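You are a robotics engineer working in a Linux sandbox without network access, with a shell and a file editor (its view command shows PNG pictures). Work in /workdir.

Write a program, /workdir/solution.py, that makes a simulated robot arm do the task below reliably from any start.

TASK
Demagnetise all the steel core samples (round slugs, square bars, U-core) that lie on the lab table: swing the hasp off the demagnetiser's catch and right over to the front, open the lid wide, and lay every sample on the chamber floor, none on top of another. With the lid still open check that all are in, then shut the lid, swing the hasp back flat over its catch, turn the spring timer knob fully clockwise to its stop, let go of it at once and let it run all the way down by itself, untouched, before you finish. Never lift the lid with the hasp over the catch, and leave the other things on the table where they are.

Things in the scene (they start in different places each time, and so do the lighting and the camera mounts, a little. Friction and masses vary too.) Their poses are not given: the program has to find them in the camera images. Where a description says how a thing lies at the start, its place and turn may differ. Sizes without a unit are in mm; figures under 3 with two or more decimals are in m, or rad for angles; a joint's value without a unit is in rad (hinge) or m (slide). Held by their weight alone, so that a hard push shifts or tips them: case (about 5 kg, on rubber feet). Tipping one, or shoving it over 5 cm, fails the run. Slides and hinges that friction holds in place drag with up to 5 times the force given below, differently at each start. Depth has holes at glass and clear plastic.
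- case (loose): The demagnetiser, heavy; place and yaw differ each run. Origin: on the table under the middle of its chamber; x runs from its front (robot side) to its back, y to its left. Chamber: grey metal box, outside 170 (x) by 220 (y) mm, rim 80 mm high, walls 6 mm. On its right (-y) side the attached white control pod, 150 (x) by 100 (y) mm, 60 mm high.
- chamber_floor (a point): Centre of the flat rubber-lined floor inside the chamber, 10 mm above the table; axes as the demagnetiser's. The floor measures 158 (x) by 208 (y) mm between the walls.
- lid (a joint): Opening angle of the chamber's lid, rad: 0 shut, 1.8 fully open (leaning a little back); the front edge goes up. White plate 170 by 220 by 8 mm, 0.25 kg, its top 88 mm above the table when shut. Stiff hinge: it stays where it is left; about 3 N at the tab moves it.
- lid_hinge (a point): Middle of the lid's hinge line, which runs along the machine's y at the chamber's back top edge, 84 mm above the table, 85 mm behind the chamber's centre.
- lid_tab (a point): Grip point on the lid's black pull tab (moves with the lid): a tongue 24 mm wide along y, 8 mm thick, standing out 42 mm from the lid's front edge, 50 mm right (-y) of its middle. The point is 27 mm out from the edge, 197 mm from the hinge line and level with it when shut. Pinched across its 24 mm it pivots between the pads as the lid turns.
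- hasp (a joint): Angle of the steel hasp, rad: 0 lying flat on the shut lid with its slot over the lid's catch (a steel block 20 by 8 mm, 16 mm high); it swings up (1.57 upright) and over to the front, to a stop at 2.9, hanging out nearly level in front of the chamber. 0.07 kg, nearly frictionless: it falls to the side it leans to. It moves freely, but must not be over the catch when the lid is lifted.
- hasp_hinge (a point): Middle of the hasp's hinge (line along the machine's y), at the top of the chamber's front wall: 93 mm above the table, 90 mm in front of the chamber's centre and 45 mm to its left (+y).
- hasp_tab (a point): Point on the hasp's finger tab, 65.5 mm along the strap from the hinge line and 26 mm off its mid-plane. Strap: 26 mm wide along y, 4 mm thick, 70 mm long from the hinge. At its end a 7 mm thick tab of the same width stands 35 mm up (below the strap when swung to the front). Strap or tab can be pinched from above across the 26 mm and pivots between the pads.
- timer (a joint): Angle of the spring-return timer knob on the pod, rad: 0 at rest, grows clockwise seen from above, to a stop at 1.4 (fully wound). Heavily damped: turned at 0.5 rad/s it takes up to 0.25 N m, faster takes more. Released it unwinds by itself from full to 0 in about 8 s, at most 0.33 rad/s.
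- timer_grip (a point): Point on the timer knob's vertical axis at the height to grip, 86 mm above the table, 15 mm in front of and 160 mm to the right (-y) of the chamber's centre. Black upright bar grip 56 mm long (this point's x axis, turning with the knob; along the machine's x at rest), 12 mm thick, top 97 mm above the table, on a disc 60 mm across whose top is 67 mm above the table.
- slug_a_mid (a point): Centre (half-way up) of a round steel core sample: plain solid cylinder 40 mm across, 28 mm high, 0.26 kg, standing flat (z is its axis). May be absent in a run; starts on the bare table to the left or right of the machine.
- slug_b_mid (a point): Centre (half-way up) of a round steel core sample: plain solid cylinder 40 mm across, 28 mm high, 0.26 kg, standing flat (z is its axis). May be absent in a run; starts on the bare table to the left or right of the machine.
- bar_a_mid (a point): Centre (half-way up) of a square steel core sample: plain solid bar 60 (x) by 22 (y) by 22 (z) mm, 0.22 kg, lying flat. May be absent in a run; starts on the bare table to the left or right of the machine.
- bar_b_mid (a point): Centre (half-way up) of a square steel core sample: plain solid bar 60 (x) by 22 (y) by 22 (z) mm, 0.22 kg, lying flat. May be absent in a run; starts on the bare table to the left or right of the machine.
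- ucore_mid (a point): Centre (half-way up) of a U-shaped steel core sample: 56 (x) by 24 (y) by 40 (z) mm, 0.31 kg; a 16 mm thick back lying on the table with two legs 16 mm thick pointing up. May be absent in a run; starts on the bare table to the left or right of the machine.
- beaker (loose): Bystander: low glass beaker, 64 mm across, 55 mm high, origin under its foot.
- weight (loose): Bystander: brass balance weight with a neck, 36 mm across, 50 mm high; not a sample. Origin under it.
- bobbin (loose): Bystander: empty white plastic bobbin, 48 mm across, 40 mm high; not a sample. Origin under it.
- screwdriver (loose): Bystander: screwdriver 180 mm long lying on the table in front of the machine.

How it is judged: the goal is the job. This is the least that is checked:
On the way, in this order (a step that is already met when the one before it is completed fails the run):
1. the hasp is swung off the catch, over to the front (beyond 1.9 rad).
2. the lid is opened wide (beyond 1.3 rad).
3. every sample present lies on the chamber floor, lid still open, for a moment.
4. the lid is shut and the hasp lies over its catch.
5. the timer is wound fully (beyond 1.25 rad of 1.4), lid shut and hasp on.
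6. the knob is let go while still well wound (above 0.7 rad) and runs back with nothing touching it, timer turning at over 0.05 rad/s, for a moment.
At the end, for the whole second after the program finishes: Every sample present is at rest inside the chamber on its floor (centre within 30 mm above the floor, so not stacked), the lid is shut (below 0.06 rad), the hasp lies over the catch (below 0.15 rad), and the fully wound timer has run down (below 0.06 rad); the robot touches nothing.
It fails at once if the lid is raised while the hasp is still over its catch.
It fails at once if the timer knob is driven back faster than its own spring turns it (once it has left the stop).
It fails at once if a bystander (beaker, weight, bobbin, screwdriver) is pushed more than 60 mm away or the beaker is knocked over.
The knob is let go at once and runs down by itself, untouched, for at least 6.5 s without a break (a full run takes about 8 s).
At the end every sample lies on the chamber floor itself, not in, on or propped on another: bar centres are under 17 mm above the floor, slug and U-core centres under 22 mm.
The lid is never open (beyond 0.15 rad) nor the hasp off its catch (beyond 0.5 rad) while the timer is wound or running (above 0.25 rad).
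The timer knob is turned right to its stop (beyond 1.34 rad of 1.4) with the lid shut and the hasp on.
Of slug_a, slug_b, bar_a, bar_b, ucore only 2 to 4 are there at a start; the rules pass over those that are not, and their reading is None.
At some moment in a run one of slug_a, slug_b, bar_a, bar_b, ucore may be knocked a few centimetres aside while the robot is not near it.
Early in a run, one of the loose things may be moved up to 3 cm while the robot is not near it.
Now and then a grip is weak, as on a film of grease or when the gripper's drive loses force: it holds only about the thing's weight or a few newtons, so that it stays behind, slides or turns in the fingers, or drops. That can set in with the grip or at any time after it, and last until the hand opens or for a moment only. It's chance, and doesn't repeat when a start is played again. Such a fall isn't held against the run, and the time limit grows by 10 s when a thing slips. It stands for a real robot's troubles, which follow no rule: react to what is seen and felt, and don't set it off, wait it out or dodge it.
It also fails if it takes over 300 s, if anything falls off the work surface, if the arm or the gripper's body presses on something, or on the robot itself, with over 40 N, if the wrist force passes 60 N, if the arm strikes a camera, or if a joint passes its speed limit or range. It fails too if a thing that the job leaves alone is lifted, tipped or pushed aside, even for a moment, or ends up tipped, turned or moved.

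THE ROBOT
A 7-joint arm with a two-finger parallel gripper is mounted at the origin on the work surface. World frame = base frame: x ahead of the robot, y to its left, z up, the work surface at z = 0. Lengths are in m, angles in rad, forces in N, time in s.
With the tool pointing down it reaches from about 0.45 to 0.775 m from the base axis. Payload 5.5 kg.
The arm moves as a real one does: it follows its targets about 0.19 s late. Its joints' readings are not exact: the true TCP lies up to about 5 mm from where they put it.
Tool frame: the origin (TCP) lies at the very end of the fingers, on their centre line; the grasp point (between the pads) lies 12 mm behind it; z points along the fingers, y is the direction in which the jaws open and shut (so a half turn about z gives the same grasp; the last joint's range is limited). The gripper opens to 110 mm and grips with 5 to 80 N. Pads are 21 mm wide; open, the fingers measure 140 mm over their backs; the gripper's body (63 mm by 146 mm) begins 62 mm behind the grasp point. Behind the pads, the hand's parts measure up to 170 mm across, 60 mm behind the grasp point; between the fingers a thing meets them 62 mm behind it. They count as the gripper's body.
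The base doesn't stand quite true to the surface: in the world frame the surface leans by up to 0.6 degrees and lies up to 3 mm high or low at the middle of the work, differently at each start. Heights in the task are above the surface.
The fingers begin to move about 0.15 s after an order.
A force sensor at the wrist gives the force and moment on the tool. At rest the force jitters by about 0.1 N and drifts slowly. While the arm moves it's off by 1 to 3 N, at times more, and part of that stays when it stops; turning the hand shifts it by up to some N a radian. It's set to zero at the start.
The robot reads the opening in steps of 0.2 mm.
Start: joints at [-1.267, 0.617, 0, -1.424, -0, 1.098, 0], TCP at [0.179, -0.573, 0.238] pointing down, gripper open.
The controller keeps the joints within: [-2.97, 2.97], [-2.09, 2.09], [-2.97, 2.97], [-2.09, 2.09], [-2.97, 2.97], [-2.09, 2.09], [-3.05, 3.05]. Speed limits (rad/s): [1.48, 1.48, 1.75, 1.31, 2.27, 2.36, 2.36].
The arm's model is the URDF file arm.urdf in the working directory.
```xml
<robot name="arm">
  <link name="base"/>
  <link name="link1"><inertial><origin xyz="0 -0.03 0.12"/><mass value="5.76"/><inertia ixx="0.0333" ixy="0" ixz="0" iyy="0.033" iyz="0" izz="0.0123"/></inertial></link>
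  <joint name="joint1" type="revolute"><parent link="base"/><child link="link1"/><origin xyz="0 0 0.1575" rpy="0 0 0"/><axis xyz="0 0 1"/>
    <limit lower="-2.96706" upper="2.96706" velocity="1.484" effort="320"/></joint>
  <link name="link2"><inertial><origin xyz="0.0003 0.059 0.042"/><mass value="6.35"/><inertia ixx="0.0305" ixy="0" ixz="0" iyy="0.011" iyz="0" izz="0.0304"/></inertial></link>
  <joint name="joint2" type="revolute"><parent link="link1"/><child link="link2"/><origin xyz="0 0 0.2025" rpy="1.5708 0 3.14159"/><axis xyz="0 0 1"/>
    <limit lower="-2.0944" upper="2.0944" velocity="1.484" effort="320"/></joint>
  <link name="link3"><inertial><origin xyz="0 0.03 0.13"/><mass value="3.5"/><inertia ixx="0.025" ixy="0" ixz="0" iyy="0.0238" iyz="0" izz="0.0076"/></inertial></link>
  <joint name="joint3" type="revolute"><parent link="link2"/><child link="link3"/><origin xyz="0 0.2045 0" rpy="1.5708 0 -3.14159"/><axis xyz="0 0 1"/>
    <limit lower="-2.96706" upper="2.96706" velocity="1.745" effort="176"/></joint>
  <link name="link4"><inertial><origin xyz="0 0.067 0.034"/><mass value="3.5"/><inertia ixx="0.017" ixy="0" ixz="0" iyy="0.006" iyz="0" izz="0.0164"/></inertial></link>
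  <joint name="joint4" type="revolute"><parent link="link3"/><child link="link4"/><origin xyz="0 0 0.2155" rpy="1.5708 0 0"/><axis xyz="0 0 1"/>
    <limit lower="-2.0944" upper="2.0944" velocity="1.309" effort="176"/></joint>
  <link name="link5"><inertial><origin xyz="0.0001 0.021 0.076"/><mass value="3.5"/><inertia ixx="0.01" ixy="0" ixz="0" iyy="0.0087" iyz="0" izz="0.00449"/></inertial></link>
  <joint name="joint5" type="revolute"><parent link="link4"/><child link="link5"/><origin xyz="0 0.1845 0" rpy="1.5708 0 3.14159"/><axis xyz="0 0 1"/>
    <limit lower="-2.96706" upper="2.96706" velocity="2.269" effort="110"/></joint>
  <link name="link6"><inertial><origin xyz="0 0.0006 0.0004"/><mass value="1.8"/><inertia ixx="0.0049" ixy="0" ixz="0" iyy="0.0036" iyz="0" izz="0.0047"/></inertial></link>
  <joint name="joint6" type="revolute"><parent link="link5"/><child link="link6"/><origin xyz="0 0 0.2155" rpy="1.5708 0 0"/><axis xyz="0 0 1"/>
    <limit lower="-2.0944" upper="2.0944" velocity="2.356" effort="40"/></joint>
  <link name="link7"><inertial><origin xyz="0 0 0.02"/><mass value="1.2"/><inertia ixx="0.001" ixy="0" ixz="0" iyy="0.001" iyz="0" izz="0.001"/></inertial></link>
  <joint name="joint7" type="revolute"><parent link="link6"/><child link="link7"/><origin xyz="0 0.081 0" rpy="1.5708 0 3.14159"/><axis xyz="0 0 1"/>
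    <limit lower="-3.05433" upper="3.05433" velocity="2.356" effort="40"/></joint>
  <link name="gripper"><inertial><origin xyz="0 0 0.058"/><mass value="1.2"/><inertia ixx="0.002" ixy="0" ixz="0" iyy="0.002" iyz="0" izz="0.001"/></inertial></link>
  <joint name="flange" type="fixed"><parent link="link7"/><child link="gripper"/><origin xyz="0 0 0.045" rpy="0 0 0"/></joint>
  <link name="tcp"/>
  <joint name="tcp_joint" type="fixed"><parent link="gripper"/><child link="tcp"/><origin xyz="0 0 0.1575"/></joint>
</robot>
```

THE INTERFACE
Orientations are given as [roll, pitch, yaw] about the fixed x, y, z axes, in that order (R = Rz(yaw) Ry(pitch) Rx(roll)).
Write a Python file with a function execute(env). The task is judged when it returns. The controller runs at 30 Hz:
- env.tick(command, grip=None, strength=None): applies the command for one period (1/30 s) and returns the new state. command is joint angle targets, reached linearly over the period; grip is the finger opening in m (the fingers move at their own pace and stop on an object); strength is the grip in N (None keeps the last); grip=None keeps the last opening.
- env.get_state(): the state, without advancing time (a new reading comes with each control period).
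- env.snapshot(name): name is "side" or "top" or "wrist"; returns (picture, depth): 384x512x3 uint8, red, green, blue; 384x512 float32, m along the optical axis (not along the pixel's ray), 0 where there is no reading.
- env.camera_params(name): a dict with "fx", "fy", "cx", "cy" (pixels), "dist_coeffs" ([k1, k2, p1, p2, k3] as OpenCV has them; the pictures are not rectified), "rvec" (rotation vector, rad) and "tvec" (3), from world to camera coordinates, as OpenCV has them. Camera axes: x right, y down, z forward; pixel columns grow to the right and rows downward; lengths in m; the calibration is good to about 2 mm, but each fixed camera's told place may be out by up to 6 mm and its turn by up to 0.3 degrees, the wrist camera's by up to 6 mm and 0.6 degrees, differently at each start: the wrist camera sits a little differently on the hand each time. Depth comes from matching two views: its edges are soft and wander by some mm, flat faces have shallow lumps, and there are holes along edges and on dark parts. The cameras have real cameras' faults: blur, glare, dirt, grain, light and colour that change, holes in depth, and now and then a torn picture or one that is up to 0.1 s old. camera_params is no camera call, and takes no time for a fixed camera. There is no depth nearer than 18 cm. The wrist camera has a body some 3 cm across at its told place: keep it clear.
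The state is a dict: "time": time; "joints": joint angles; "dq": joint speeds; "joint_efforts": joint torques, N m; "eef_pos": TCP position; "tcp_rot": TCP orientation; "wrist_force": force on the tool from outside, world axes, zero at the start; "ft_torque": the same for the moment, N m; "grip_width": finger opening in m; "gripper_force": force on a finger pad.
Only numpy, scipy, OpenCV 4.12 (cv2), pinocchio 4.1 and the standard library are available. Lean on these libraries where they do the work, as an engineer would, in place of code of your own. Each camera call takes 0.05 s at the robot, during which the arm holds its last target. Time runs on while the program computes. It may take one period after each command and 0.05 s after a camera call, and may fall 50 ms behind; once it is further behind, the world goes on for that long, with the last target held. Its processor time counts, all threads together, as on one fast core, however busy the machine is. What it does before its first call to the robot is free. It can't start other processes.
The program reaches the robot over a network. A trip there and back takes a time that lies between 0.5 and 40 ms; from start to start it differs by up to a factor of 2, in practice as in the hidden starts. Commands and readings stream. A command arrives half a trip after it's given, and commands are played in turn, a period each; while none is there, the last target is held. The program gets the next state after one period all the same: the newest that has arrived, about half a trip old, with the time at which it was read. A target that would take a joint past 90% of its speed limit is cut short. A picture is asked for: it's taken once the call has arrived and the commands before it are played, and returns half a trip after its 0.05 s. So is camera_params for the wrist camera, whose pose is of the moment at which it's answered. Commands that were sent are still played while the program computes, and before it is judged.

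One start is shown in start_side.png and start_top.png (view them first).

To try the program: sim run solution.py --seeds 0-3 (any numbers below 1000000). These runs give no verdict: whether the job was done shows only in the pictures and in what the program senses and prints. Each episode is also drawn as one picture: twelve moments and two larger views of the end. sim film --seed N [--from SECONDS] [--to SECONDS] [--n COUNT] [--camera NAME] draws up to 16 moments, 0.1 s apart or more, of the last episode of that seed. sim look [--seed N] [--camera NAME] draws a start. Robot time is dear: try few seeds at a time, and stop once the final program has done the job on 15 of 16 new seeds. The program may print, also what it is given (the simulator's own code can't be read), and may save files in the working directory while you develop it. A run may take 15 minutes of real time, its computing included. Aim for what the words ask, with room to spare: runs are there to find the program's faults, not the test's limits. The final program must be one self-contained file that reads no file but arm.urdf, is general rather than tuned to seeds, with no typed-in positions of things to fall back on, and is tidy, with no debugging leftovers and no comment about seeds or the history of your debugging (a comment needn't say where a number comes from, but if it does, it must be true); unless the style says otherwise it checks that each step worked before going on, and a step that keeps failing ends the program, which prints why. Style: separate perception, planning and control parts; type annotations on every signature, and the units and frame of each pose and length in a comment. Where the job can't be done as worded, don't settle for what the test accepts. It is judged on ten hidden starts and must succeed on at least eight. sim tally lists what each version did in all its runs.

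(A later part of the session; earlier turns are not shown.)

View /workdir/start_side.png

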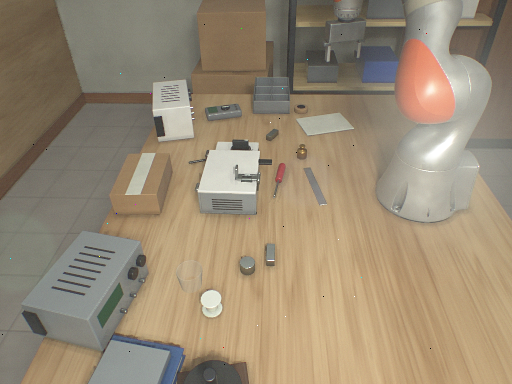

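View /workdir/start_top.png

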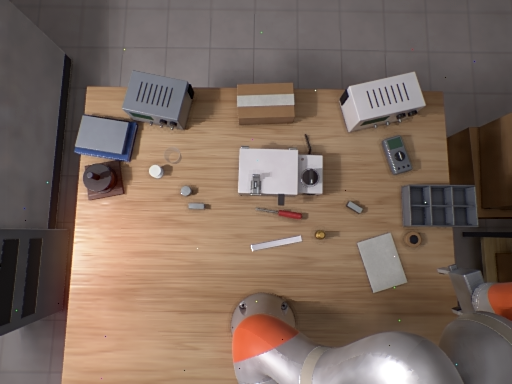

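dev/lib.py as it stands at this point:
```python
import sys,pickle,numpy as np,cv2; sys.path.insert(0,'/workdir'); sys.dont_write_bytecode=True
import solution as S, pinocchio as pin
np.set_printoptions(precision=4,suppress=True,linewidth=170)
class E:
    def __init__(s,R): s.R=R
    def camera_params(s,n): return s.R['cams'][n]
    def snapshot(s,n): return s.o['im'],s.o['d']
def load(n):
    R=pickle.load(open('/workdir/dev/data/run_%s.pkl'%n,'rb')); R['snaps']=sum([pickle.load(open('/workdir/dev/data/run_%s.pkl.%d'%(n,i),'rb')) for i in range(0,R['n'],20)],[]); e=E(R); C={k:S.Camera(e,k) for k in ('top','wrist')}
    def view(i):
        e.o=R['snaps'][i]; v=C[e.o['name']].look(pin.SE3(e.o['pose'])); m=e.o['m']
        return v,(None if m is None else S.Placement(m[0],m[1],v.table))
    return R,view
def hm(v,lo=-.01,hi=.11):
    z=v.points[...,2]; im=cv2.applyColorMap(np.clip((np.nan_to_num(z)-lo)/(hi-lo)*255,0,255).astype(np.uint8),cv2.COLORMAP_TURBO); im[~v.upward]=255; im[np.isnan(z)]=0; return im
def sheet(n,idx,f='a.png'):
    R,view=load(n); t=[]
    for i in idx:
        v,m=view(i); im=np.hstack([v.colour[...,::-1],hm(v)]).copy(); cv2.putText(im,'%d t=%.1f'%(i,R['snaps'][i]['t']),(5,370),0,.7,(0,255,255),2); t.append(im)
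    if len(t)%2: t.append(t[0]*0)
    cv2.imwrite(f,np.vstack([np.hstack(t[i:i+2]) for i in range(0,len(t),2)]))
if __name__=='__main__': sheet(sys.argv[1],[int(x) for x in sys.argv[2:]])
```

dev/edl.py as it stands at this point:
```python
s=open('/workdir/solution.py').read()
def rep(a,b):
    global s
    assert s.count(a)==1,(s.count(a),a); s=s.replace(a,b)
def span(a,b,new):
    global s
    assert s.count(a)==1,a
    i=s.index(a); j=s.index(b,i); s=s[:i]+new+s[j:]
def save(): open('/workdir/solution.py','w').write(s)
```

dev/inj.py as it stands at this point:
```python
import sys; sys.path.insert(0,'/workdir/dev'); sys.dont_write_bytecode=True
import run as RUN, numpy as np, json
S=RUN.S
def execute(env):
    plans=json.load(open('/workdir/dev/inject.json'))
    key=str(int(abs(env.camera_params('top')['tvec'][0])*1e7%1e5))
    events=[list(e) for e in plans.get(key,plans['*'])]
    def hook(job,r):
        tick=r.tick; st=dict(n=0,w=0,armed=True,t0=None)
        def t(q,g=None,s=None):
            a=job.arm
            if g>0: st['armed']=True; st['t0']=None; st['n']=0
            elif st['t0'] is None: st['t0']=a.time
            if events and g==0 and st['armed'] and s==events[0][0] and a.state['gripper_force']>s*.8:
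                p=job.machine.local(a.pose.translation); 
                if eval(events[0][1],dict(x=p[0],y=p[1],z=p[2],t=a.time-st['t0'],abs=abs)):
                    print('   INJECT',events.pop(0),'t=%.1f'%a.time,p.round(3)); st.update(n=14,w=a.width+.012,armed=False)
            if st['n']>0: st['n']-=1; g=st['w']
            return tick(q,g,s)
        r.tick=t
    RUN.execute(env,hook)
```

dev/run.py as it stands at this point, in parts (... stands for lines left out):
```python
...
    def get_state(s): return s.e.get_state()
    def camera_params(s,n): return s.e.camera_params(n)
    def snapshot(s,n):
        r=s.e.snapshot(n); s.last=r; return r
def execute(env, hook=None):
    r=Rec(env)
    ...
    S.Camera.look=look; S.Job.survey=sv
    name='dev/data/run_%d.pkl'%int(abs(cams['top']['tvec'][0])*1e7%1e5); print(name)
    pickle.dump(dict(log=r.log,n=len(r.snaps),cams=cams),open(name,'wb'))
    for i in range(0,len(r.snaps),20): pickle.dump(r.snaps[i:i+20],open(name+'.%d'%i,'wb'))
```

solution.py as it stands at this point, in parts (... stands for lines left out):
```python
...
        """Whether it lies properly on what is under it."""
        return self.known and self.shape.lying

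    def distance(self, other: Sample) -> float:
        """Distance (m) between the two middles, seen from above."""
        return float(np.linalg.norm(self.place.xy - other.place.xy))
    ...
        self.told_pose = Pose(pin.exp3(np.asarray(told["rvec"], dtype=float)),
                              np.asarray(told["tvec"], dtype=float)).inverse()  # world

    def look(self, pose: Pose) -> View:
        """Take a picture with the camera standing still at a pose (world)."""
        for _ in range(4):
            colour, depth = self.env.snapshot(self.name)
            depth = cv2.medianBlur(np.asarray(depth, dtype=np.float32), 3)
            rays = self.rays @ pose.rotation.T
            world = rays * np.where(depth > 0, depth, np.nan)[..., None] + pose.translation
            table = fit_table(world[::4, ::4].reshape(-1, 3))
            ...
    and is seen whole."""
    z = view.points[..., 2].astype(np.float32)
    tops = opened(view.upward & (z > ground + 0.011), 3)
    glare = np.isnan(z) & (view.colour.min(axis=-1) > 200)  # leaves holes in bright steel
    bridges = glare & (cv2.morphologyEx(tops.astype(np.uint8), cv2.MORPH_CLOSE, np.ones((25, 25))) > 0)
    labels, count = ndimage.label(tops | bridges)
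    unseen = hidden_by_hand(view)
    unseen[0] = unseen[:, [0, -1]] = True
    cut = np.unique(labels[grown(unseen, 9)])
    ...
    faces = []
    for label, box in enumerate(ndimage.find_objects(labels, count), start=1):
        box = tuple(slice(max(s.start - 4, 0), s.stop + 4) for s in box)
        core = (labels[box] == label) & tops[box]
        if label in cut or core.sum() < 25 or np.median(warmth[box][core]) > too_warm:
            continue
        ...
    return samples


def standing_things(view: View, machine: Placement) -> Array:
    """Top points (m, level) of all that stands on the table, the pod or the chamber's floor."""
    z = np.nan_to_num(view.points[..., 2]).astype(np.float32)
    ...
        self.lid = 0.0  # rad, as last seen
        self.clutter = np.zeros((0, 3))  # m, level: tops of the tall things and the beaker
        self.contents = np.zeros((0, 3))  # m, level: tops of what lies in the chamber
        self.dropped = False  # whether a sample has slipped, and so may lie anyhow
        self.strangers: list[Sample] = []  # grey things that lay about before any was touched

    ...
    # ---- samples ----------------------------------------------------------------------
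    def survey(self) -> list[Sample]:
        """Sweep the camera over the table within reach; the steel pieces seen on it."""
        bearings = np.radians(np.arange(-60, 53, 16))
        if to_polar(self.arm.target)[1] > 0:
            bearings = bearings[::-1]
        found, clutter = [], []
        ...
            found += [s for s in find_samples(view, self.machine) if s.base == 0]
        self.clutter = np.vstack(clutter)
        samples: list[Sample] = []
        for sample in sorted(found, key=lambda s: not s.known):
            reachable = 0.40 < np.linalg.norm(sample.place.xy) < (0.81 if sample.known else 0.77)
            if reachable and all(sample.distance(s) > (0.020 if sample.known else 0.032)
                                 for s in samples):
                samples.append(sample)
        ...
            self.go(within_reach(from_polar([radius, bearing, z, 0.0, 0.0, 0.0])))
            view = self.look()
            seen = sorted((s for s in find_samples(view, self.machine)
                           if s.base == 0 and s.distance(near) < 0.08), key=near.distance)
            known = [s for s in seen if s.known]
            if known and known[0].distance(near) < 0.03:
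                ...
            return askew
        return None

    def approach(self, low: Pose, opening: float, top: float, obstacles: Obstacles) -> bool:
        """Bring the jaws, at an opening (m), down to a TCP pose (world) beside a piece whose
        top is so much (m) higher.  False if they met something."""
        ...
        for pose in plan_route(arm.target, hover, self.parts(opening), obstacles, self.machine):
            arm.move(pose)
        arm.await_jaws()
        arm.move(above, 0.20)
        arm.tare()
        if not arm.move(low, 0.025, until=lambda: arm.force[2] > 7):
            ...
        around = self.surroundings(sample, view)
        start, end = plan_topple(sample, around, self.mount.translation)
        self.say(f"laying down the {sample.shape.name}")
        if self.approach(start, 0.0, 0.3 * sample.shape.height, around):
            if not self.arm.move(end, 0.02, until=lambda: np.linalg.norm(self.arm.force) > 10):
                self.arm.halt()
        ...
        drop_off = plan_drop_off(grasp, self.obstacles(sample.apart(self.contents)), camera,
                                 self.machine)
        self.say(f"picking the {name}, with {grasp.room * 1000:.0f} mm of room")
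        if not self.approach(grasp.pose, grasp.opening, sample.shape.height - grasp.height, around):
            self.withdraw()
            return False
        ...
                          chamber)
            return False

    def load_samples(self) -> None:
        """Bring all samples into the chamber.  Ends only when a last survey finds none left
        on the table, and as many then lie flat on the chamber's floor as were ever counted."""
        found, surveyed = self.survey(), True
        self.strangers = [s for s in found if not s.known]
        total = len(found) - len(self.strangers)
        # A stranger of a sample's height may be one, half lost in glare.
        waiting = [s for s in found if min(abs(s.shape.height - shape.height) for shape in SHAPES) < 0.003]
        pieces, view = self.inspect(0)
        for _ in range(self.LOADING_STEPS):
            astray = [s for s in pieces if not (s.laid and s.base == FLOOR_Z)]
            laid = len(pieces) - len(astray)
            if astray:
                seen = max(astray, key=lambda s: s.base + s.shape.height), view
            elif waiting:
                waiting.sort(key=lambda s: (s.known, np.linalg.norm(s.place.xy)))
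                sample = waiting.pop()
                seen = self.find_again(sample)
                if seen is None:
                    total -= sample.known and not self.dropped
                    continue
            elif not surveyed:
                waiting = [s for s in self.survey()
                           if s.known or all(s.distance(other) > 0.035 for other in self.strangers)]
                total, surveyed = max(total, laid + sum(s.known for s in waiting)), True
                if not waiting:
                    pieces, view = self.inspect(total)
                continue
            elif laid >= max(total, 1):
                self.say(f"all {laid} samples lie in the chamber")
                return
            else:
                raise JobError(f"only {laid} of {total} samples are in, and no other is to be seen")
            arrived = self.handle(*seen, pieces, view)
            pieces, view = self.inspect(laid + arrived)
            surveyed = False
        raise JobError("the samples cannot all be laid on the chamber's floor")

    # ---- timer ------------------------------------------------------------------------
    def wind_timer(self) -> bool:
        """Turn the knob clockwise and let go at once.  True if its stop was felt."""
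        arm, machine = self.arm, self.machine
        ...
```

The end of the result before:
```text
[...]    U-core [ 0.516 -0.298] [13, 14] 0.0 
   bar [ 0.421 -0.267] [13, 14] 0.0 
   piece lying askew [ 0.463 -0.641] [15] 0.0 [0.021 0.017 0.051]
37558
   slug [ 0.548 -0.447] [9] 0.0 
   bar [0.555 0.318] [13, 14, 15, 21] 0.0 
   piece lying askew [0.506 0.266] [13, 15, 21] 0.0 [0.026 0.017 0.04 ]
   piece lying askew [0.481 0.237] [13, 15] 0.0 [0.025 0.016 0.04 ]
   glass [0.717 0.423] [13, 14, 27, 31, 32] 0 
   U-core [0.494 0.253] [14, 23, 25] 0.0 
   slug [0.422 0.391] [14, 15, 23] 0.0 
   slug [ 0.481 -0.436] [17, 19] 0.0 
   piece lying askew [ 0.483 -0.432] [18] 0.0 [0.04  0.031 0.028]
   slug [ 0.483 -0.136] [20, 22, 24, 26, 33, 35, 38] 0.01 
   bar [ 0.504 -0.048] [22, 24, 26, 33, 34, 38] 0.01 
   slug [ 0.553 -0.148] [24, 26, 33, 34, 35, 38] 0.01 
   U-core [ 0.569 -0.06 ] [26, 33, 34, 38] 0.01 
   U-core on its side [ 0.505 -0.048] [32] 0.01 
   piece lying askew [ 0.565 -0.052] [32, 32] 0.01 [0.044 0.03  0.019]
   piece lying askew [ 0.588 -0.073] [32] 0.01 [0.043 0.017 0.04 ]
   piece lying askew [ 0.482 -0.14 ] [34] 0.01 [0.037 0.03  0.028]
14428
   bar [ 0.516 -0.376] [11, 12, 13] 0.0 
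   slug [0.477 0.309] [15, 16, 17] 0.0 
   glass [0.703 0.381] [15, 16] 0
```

```bash
cd /workdir; python3 dev/lib.py 37558 9 13 17 18 32 34 38 21
```

View /workdir/a.png

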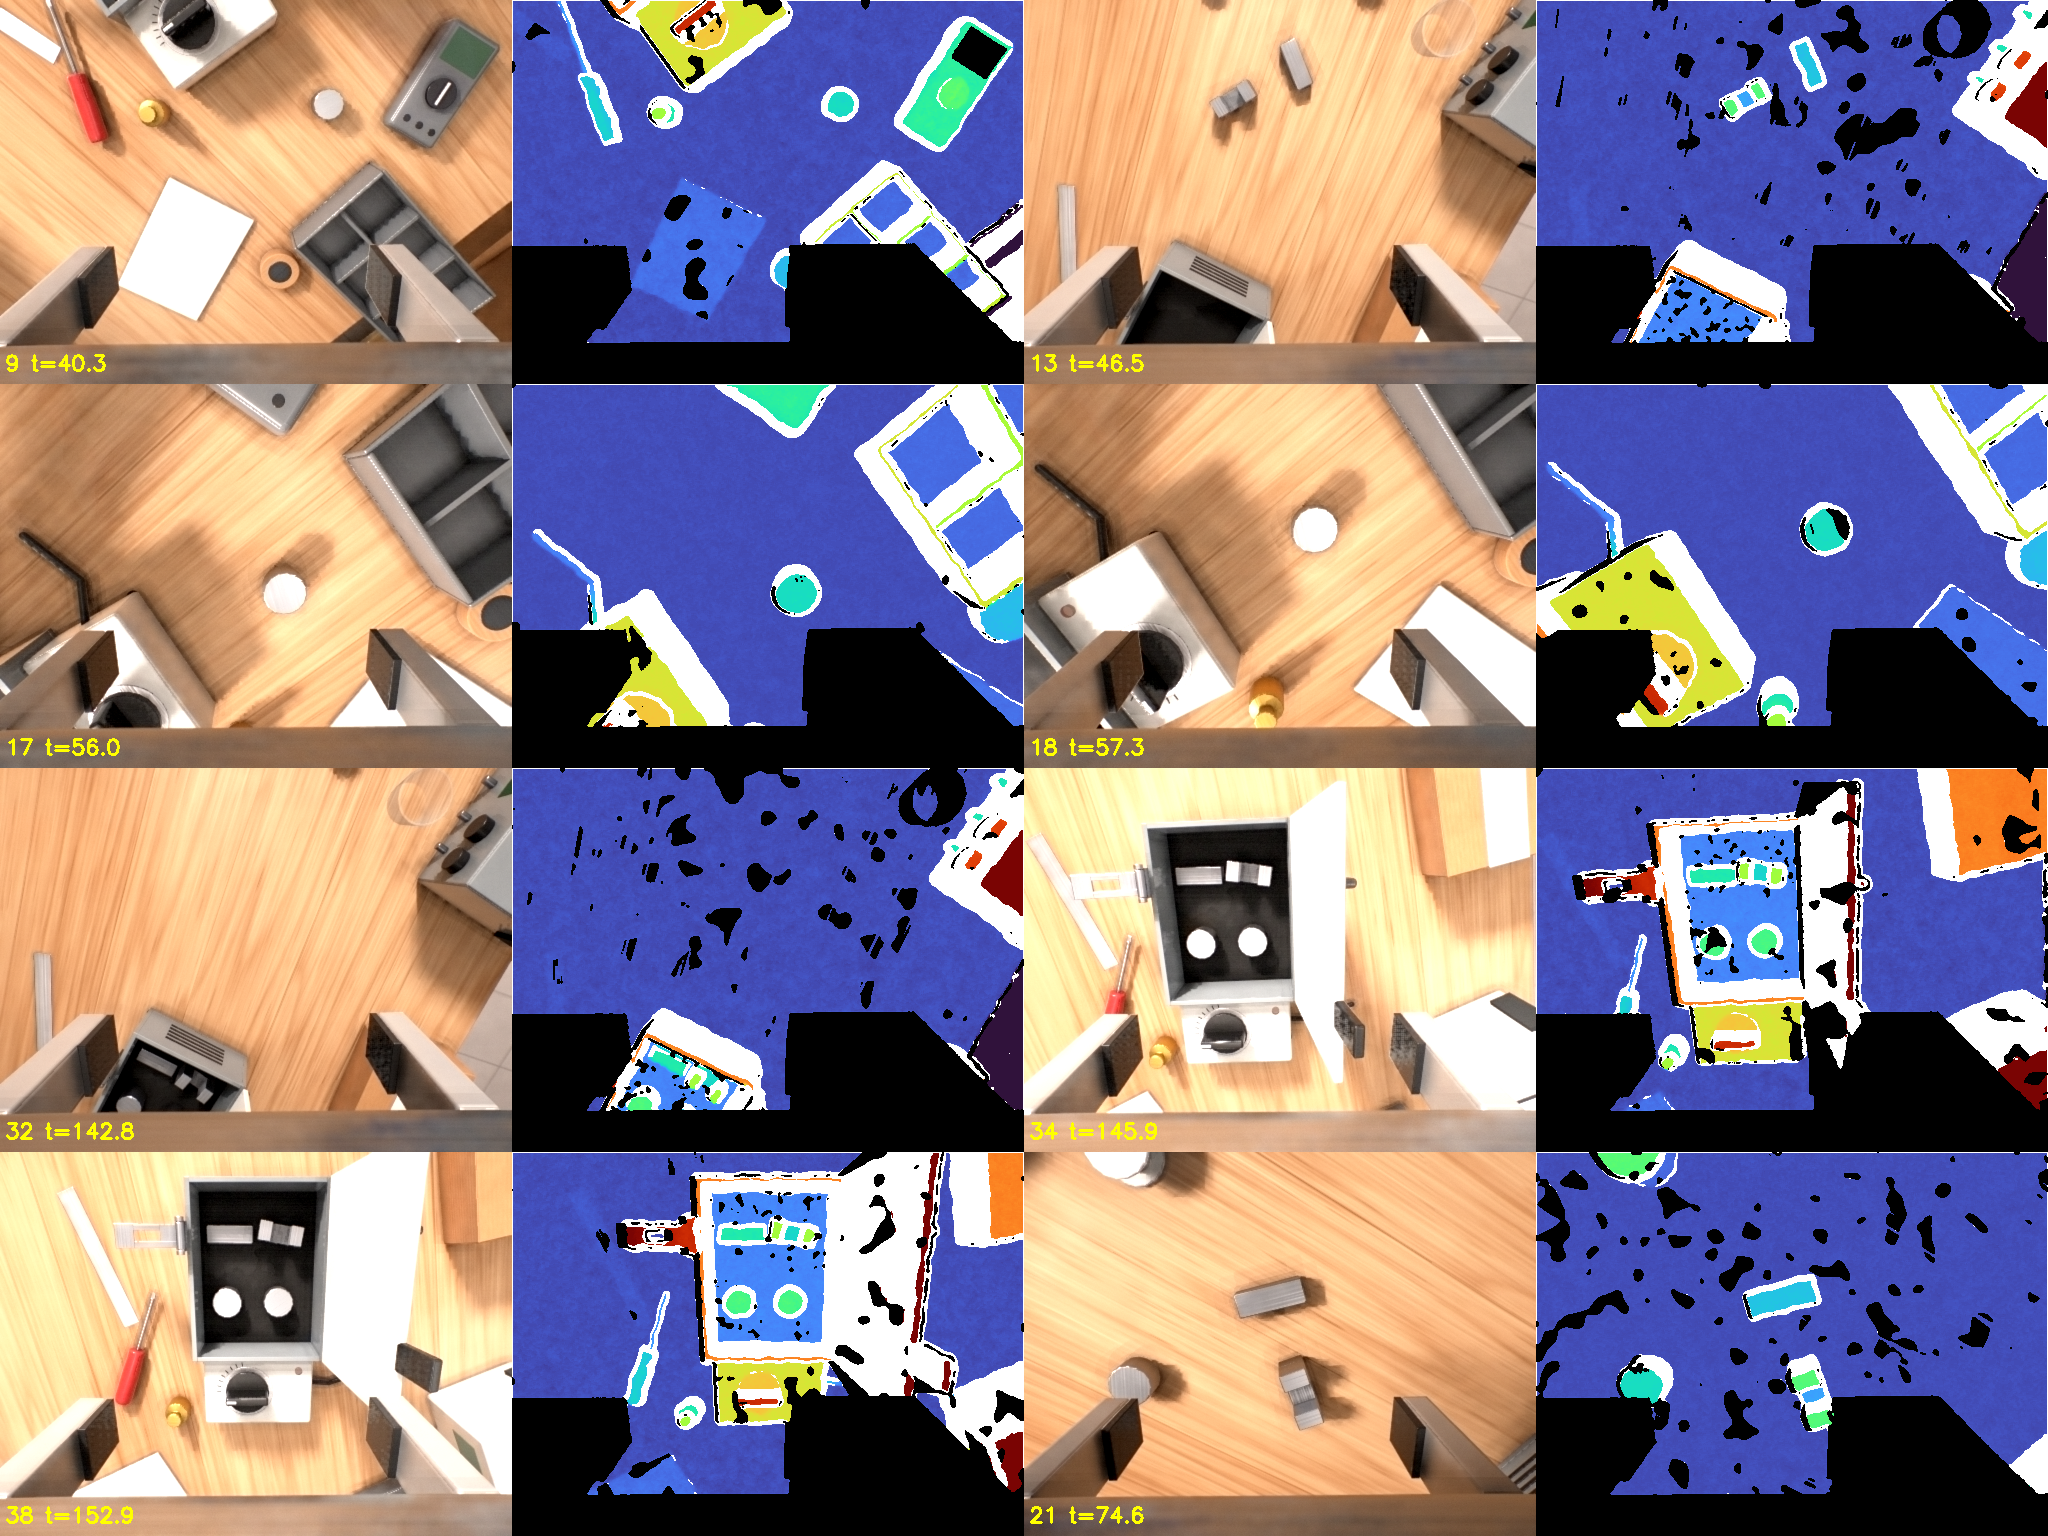

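```bash
cd /workdir; cat > dev/a8.py <<'EOF'
from lib import *
for n in (37558,52026):
  R,view=load(n); a=R['snaps'][-4:]
  H=[o['d'][:220]==0 for o in a]; print([round(h.mean(),3) for h in H],(H[0]&H[1]).mean(),(H[0]&H[1]&H[2]&H[3]).mean())
  if n==37558: cv2.imwrite('a.png',np.hstack([a[0]['im'][:220,:,::-1],np.dstack(H[:3]).astype(np.uint8)*255]))
EOF
python3 dev/a8.py
```

View /workdir/a.png

```text
[np.float64(0.079), np.float64(0.063), np.float64(0.071), np.float64(0.089)] 0.03441938920454545 0.028835227272727273
[np.float64(0.054), np.float64(0.054), np.float64(0.055), np.float64(0.052)] 0.031658380681818185 0.027325994318181817
```

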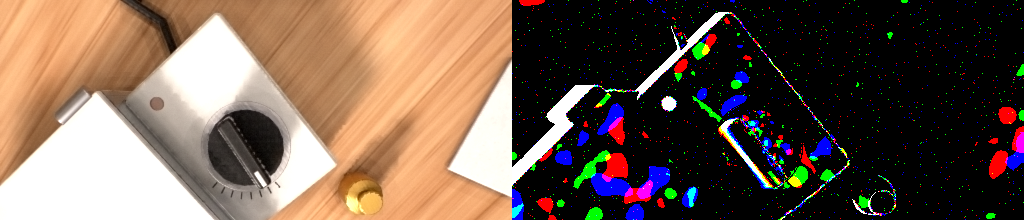

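```bash
cd /workdir; cat > dev/ed7.py <<'EOF'
from edl import *
rep('''    def look(self, pose: Pose) -> View:
        """Take a picture with the camera standing still at a pose (world)."""
        for _ in range(4):
            colour, depth = self.env.snapshot(self.name)
            depth = cv2.medianBlur(np.asarray(depth, dtype=np.float32), 3)
''','''    def capture(self) -> tuple[Array, Array]:
        """A picture, and the median depth (m; 0 for none) of three, whose holes differ."""
        shots = [self.env.snapshot(self.name) for _ in range(3)]
        ranked = np.sort([depth for _, depth in shots], axis=0).astype(np.float32)  # holes first
        depth = np.where(ranked[1] > 0, ranked[1], ranked[2])
        return shots[-1][0], cv2.medianBlur(depth, 3)

    def look(self, pose: Pose) -> View:
        """Take a view with the camera standing still at a pose (world)."""
        for _ in range(4):
            colour, depth = self.capture()
''')
span("    glare = np.isnan(z)","    unseen = hidden","    labels, count = ndimage.label(tops)\n")
rep("core = (labels[box] == label) & tops[box]","core = labels[box] == label")
rep('''def standing_things(''','''def has_gone(sample: Sample, view: View) -> bool:
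    """Whether a view shows bare ground where a sample was seen."""
    points = sample.place.local(view.points[view.upward])
    half = np.array([sample.shape.length, sample.shape.width]) / 2
    within = np.linalg.norm(points[:, :2] / (half - 0.004), axis=1) < 1
    bare = within & (points[:, 2] < sample.base + 0.005)
    return bool(bare.sum() > max(30, 0.15 * within.sum()))


def standing_things(''')
rep('''        bearings = np.radians(np.arange(-60, 53, 16))
''','''        # Every other sweep is shifted by half a step, so that they share no blind spot.
        bearings = np.radians(np.arange(-64, 54, 14) + 7 * (self.surveys % 2))
        self.surveys += 1
''')
rep('''        self.dropped = False''','''        self.surveys = 0  # how many sweeps over the table have been made
        self.dropped = False''')
rep("s.distance(near) < 0.08","s.distance(near) < 0.12")
span('    def approach(','        arm.move(above, 0.20)','''    def approach(self, sample: Sample, low: Pose, opening: float, obstacles: Obstacles) -> bool:
        """Bring the jaws, at an opening (m), down to a TCP pose (world) beside a sample.
        False if it is no longer there, or they met something."""
        arm = self.arm
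        arm.set_jaws(opening)
        top = sample.place.hand([0.0, 0.0, sample.base + sample.shape.height]).translation[2]  # m
        above = raised(low, top + 0.006 - low.translation[2])
        hover = raised(low, max(self.CARRY_Z, top + 0.03) - low.translation[2])
        for pose in plan_route(arm.target, hover, self.parts(opening), obstacles, self.machine):
            arm.move(pose)
        arm.settle()
        arm.await_jaws()
        if sample.base == 0 and has_gone(sample, self.wrist.look(arm.pose * self.mount)):
            self.say(f"the {sample.shape.name} has moved")
            return False
''')
rep("self.approach(start, 0.0, 0.3 * sample.shape.height, around)","self.approach(sample, start, 0.0, around)")
rep("self.approach(grasp.pose, grasp.opening, sample.shape.height - grasp.height, around)","self.approach(sample, grasp.pose, grasp.opening, around)")
rep('''            surveyed = False
        raise''','''            surveyed = False
            if not arrived and seen[0].base == 0 and len(pieces) <= laid:
                waiting.append(seen[0])  # it may well still lie there
        raise''')
save()
EOF
python3 dev/ed7.py
python3 - <<'EOF'
s=open('/workdir/dev/run.py').read()
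s=s.replace("r=s.e.snapshot(n); s.last=r; return r","r=s.e.snapshot(n); s.h=(getattr(s,'h',[])+[r[1]])[-3:]; k=np.sort(s.h*3,axis=0)[::3] if len(s.h)==3 else 0; s.last=(r[0],s.h); return r".replace(" k=np.sort(s.h*3,axis=0)[::3] if len(s.h)==3 else 0;",""))
s=s.replace("    for i in range(0,len(r.snaps),20)","    for o in r.snaps: k=np.sort(o['d'],axis=0); o['d']=np.where(k[1]>0,k[1],k[2])\n    for i in range(0,len(r.snaps),20)")
open('/workdir/dev/run.py','w').write(s)
EOF
cat > dev/inject.json <<'EOF'
{"*":[[20,"t>0.7"],[20,"abs(y)<0.2 and z>0.1"],[70,"z<0.2"],[14,"t>2"],[60,"t>2.2"]],
"24593":[[20,"y>0 and y<0.115 and z>0.1"],[20,"y<0 and y>-0.16 and z>0.1"]]}
EOF
sim run dev/inj.py --seeds 6,2
```

```text
seed 6: ran (221.57 s, 8.43 s of it while the program computed)
  peaks (forces smoothed over 0.04 s; joint_speed as a share of its limit): {'wrist_N': 25.59, 'joint_speed': 0.64}
  printed:
    machine [ 0.585 -0.095] -0.05
    [  8.2 s] camera mount corrected by 1.4 mm, views agree to 0.2 mm
    [ 15.3 s] camera height corrected by -5.4 mm
    [ 17.1 s] hasp at 0.00 rad
    [ 26.3 s] hasp at 2.90 rad
    [ 37.7 s] lid at 1.73 rad
    [ 53.8 s] on the table: bar, slug
        [('bar', 515, -377), ('slug', 478, 309)]
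    [ 57.5 s] in the machine: nothing
    [ 60.2 s] picking the bar, with 50 mm of room
       INJECT [20, 't>0.7'] t=65.8 [-0.06  -0.286  0.017]
    [ 65.9 s] the bar slipped from the fingers
    [ 69.6 s] in the machine: nothing
    [ 72.3 s] picking the bar, with 50 mm of room
       INJECT [20, 'abs(y)<0.2 and z>0.1'] t=79.3 [-0.036 -0.2    0.135]
    [ 80.1 s] the bar slipped from the fingers
    [ 85.0 s] in the machine: piece lying askew
    [ 85.0 s] picking the piece lying askew, with 6 mm of room
    [103.0 s] in the machine: bar
    [106.1 s] picking the slug, with 178 mm of room
    [124.8 s] in the machine: slug, bar
    [141.4 s] on the table: nothing
        []
    [145.2 s] in the machine: slug, bar
    [145.2 s] all 2 samples lie in the chamber
    [148.3 s] lid at 1.73 rad
       INJECT [70, 'z<0.2'] t=155.2 [-0.071 -0.05   0.199]
    [155.5 s] the lid slipped from the fingers
    [159.6 s] lid at 0.62 rad
    [170.9 s] lid at 0.01 rad
    [173.4 s] hasp at 2.90 rad
       INJECT [14, 't>2'] t=177.8 [-0.157  0.046  0.108]
    [178.0 s] the hasp slipped from the fingers
    [180.6 s] hasp at 2.90 rad
    [189.9 s] hasp at 0.00 rad
       INJECT [60, 't>2.2'] t=195.7 [-0.015 -0.16   0.08 ]
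    [196.0 s] the timer knob slipped in the fingers
    [197.8 s] timer at 0.33 rad after 1.8 s; its stop was not felt
    [210.6 s] timer at 0.85 rad after 2.1 s; its stop was felt
    [218.1 s] timer has run down to -0.00 rad
    DONE
    dev/data/run_14428.pkl
seed 2: ran (180.17 s, 8.92 s of it while the program computed)
  peaks (forces smoothed over 0.04 s; joint_speed as a share of its limit): {'wrist_N': 19.96, 'joint_speed': 0.63}
  printed:
    machine [0.565 0.055] -0.16
    [  8.5 s] camera mount corrected by 4.7 mm, views agree to 0.0 mm
    [ 14.3 s] camera height corrected by 1.8 mm
    [ 16.1 s] hasp at 0.01 rad
    [ 25.2 s] hasp at 2.89 rad
    [ 36.6 s] lid at 1.73 rad
    [ 52.4 s] on the table: bar, slug, slug on its side, U-core, bar
        [('bar', 436, 207), ('slug', 544, 334), ('slug ', 505, -324), ('U-cor', 515, -296), ('bar', 420, -266)]
    [ 56.5 s] in the machine: nothing
    [ 59.0 s] picking the slug, with 37 mm of room
       INJECT [20, 'y>0 and y<0.115 and z>0.1'] t=66.6 [-0.027  0.106  0.136]
    [ 67.4 s] the slug slipped from the fingers
    [ 69.3 s] in the machine: slug
    [ 73.7 s] picking the U-core, with 23 mm of room
       INJECT [20, 'y<0 and y>-0.16 and z>0.1'] t=82.0 [-0.017 -0.159  0.133]
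    [ 82.8 s] the U-core slipped from the fingers
    [ 90.9 s] in the machine: piece lying askew, slug
    [ 90.9 s] picking the piece lying askew, with 10 mm of room
    [112.3 s] in the machine: U-core on its side, slug
    [116.7 s] picking the bar, with 53 mm of room
    [130.0 s] in the machine: U-core on its side, slug, bar
    [137.9 s] picking the bar, with 8 mm of room
    [154.7 s] in the machine: bar, U-core on its side, slug, bar
    [171.3 s] on the table: nothing
        []
    [177.8 s] in the machine: bar, U-core on its side, slug, bar
    Traceback (most recent call last):
      File "/workdir/dev/run.py", line 28, in execute
        J[0].run(); print('DONE')
        ~~~~~~~~^^
      File "/workdir/solution.py", line 1090, in run
        self.load_samples()
        ~~~~~~~~~~~~~~~~~^^
      File "/workdir/solution.py", line 1487, in load_samples
        raise JobError(f"only {laid} of {total} samples are in, and no other is to be seen")
    solution.JobError: only 4 of 5 samples are in, and no other is to be seen
    
    dev/data/run_24593.pkl
seed 2 drawn, picture: /workdir/pics/film_13_2.png
seed 6 drawn, picture: /workdir/pics/film_13_6.png
2 run
```

```bash
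cd /workdir; cat > dev/ed8.py <<'EOF'
from edl import *
rep('''    def distance(self, other: Sample)''','''    @property
    def distinct(self) -> bool:
        """Whether it is known by a flat top; edges seen aslant can mimic a round one."""
        return self.known and self.shape is not TIPPED_SLUG

    def distance(self, other: Sample)''')
rep("sorted(found, key=lambda s: not s.known)","sorted(found, key=lambda s: (not s.distinct, not s.known))")
rep("(0.020 if sample.known else 0.032)","(0.020 if sample.distinct else 0.035)")
span('    def load_samples(','    # ---- timer ---','''    def load_samples(self) -> None:
        """Bring all samples into the chamber.  Ends only when a last survey finds none left
        on the table, and every one that was counted there lies flat on the chamber's floor."""
        first, surveyed, total = self.survey(), True, 0
        self.strangers = [s for s in first if not s.known]
        # A stranger of a sample's height may be a sample that was badly seen.
        waiting = [s for s in first if any(abs(s.shape.height - shape.height) < 0.003 for shape in SHAPES)]
        pieces, view = self.inspect(0)
        for _ in range(self.LOADING_STEPS):
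            astray = [s for s in pieces if not (s.laid and s.base == FLOOR_Z)]
            laid = len(pieces) - len(astray)
            if astray:
                seen = max(astray, key=lambda s: s.base + s.shape.height), view
            elif waiting:
                waiting.sort(key=lambda s: (s.distinct, np.linalg.norm(s.place.xy)))
                sample = waiting.pop()
                seen = self.find_again(sample)
                if seen is None:
                    continue
                waiting = [s for s in waiting if s.distance(seen[0]) > 0.02]
                total = max(total + any(sample is s for s in first), laid + 1)
            elif not surveyed:
                waiting = [s for s in self.survey()
                           if s.known or all(s.distance(other) > 0.035 for other in self.strangers)]
                surveyed = True
                pieces, view = self.inspect(laid)
                continue
            elif laid >= max(total, 1):
                self.say(f"all {laid} samples lie in the chamber")
                return
            else:
                raise JobError(f"only {laid} of {total} samples are in, and no other is to be seen")
            arrived = self.handle(*seen, pieces, view)
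            pieces, view = self.inspect(laid + arrived)
            surveyed = False
            if seen[0].base == 0 and len(pieces) <= laid and not arrived:
                waiting.append(seen[0])  # it may well still lie there
        raise JobError("the samples cannot all be laid on the chamber's floor")

''')
save()
EOF
python3 dev/ed8.py; python3 dev/lib.py 14428 20 21 22 23 24 25
cat > dev/inject.json <<'EOF'
{"*":[[20,"y<0 and y>-0.1 and z>0.1 and t>1.5"]],
"24593":[[20,"y<0 and y>-0.085 and y<-0.075 and z>0.1"],[20,"y>0 and y<0.23 and z>0.1"]],
"54775":[[20,"y>0 and y<0.14 and z>0.1"],[20,"y>0 and y<0.05 and z>0.1"],[20,"y>0 and y<0.09 and z>0.1"]]}
EOF
sim run dev/inj.py --seeds 2,3
```

View /workdir/a.png

```text
seed 2: ran (194.17 s, 7.55 s of it while the program computed)
  peaks (forces smoothed over 0.04 s; joint_speed as a share of its limit): {'wrist_N': 30.3, 'joint_speed': 0.63}
  printed:
    machine [0.565 0.055] -0.16
    [  8.6 s] camera mount corrected by 4.5 mm, views agree to 0.2 mm
    [ 14.4 s] camera height corrected by 1.8 mm
    [ 16.2 s] hasp at 0.01 rad
    [ 25.3 s] hasp at 2.89 rad
    [ 36.7 s] lid at 1.73 rad
    [ 52.6 s] on the table: bar, slug, U-core, bar
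        [('bar', 435, 207), ('slug', 543, 335), ('U-cor', 516, -296), ('bar', 420, -265)]
    [ 56.6 s] in the machine: nothing
    [ 59.3 s] picking the slug, with 38 mm of room
    [ 73.8 s] in the machine: slug
    [ 78.1 s] picking the U-core, with 22 mm of room
       INJECT [20, 'y<0 and y>-0.085 and y<-0.075 and z>0.1'] t=86.0 [-0.011 -0.08   0.133]
    [ 86.9 s] the U-core slipped from the fingers
    [ 89.2 s] in the machine: U-core, slug
    [ 92.2 s] picking the bar, with 54 mm of room
       INJECT [20, 'y>0 and y<0.23 and z>0.1'] t=100.0 [-0.037  0.003  0.133]
    [100.9 s] the bar slipped from the fingers
    [103.4 s] in the machine: U-core, bar, slug
    [105.8 s] picking the bar, with 6 mm of room
    [122.6 s] in the machine: bar, U-core, bar, slug
    [139.0 s] on the table: nothing
        []
    [142.8 s] in the machine: bar, U-core, bar, slug
    [142.8 s] all 4 samples lie in the chamber
    [145.9 s] lid at 1.72 rad
    [161.9 s] lid at 0.01 rad
    [164.4 s] hasp at 2.89 rad
    [173.7 s] hasp at 0.01 rad
    [183.6 s] timer at 0.86 rad after 2.1 s; its stop was felt
    [191.0 s] timer has run down to 0.00 rad
    DONE
    dev/data/run_24593.pkl
seed 3: ran (93.24 s, 4.36 s of it while the program computed)
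  peaks (forces smoothed over 0.04 s; joint_speed as a share of its limit): {'wrist_N': 15.63, 'joint_speed': 0.63}
  printed:
    machine [ 0.575 -0.025] 0.05
    [  8.3 s] camera mount corrected by 0.8 mm, views agree to 0.2 mm
    [ 15.2 s] camera height corrected by -3.8 mm
    [ 17.0 s] hasp at 0.00 rad
    [ 26.2 s] hasp at 2.90 rad
    [ 37.6 s] lid at 1.73 rad
    [ 53.6 s] on the table: slug, slug, U-core, bar
        [('slug', 600, -347), ('slug', 413, 215), ('U-cor', 448, 339), ('bar', 416, 360)]
    [ 57.1 s] in the machine: nothing
    [ 60.0 s] picking the slug, with 66 mm of room
    [ 74.2 s] in the machine: slug
    [ 77.1 s] picking the U-core, with 15 mm of room
       INJECT [20, 'y>0 and y<0.14 and z>0.1'] t=86.7 [-0.047  0.138  0.131]
    [ 87.5 s] the U-core slipped from the fingers
    [ 91.2 s] in the machine: slug, U-core on end
    Traceback (most recent call last):
      File "/workdir/dev/run.py", line 28, in execute
        J[0].run(); print('DONE')
        ~~~~~~~~^^
      File "/workdir/solution.py", line 1095, in run
        self.load_samples()
        ~~~~~~~~~~~~~~~~~^^
      File "/workdir/solution.py", line 1492, in load_samples
        arrived = self.handle(*seen, pieces, view)
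      File "/workdir/solution.py", line 1448, in handle
        self.topple(sample, view)
        ~~~~~~~~~~~^^^^^^^^^^^^^^
      File "/workdir/solution.py", line 1383, in topple
        start, end = plan_topple(sample, around, self.mount.translation)
                     ~~~~~~~~~~~^^^^^^^^^^^^^^^^^^^^^^^^^^^^^^^^^^^^^^^^
      File "/workdir/solution.py", line 835, in plan_topple
        raise JobError(f"there is no room to lay down the {shape.name}")
    solution.JobError: there is no room to lay down the U-core on end
    
    dev/data/run_54775.pkl
seed 2 drawn, picture: /workdir/pics/film_15_2.png
seed 3 drawn, picture: /workdir/pics/film_15_3.png
2 run
```

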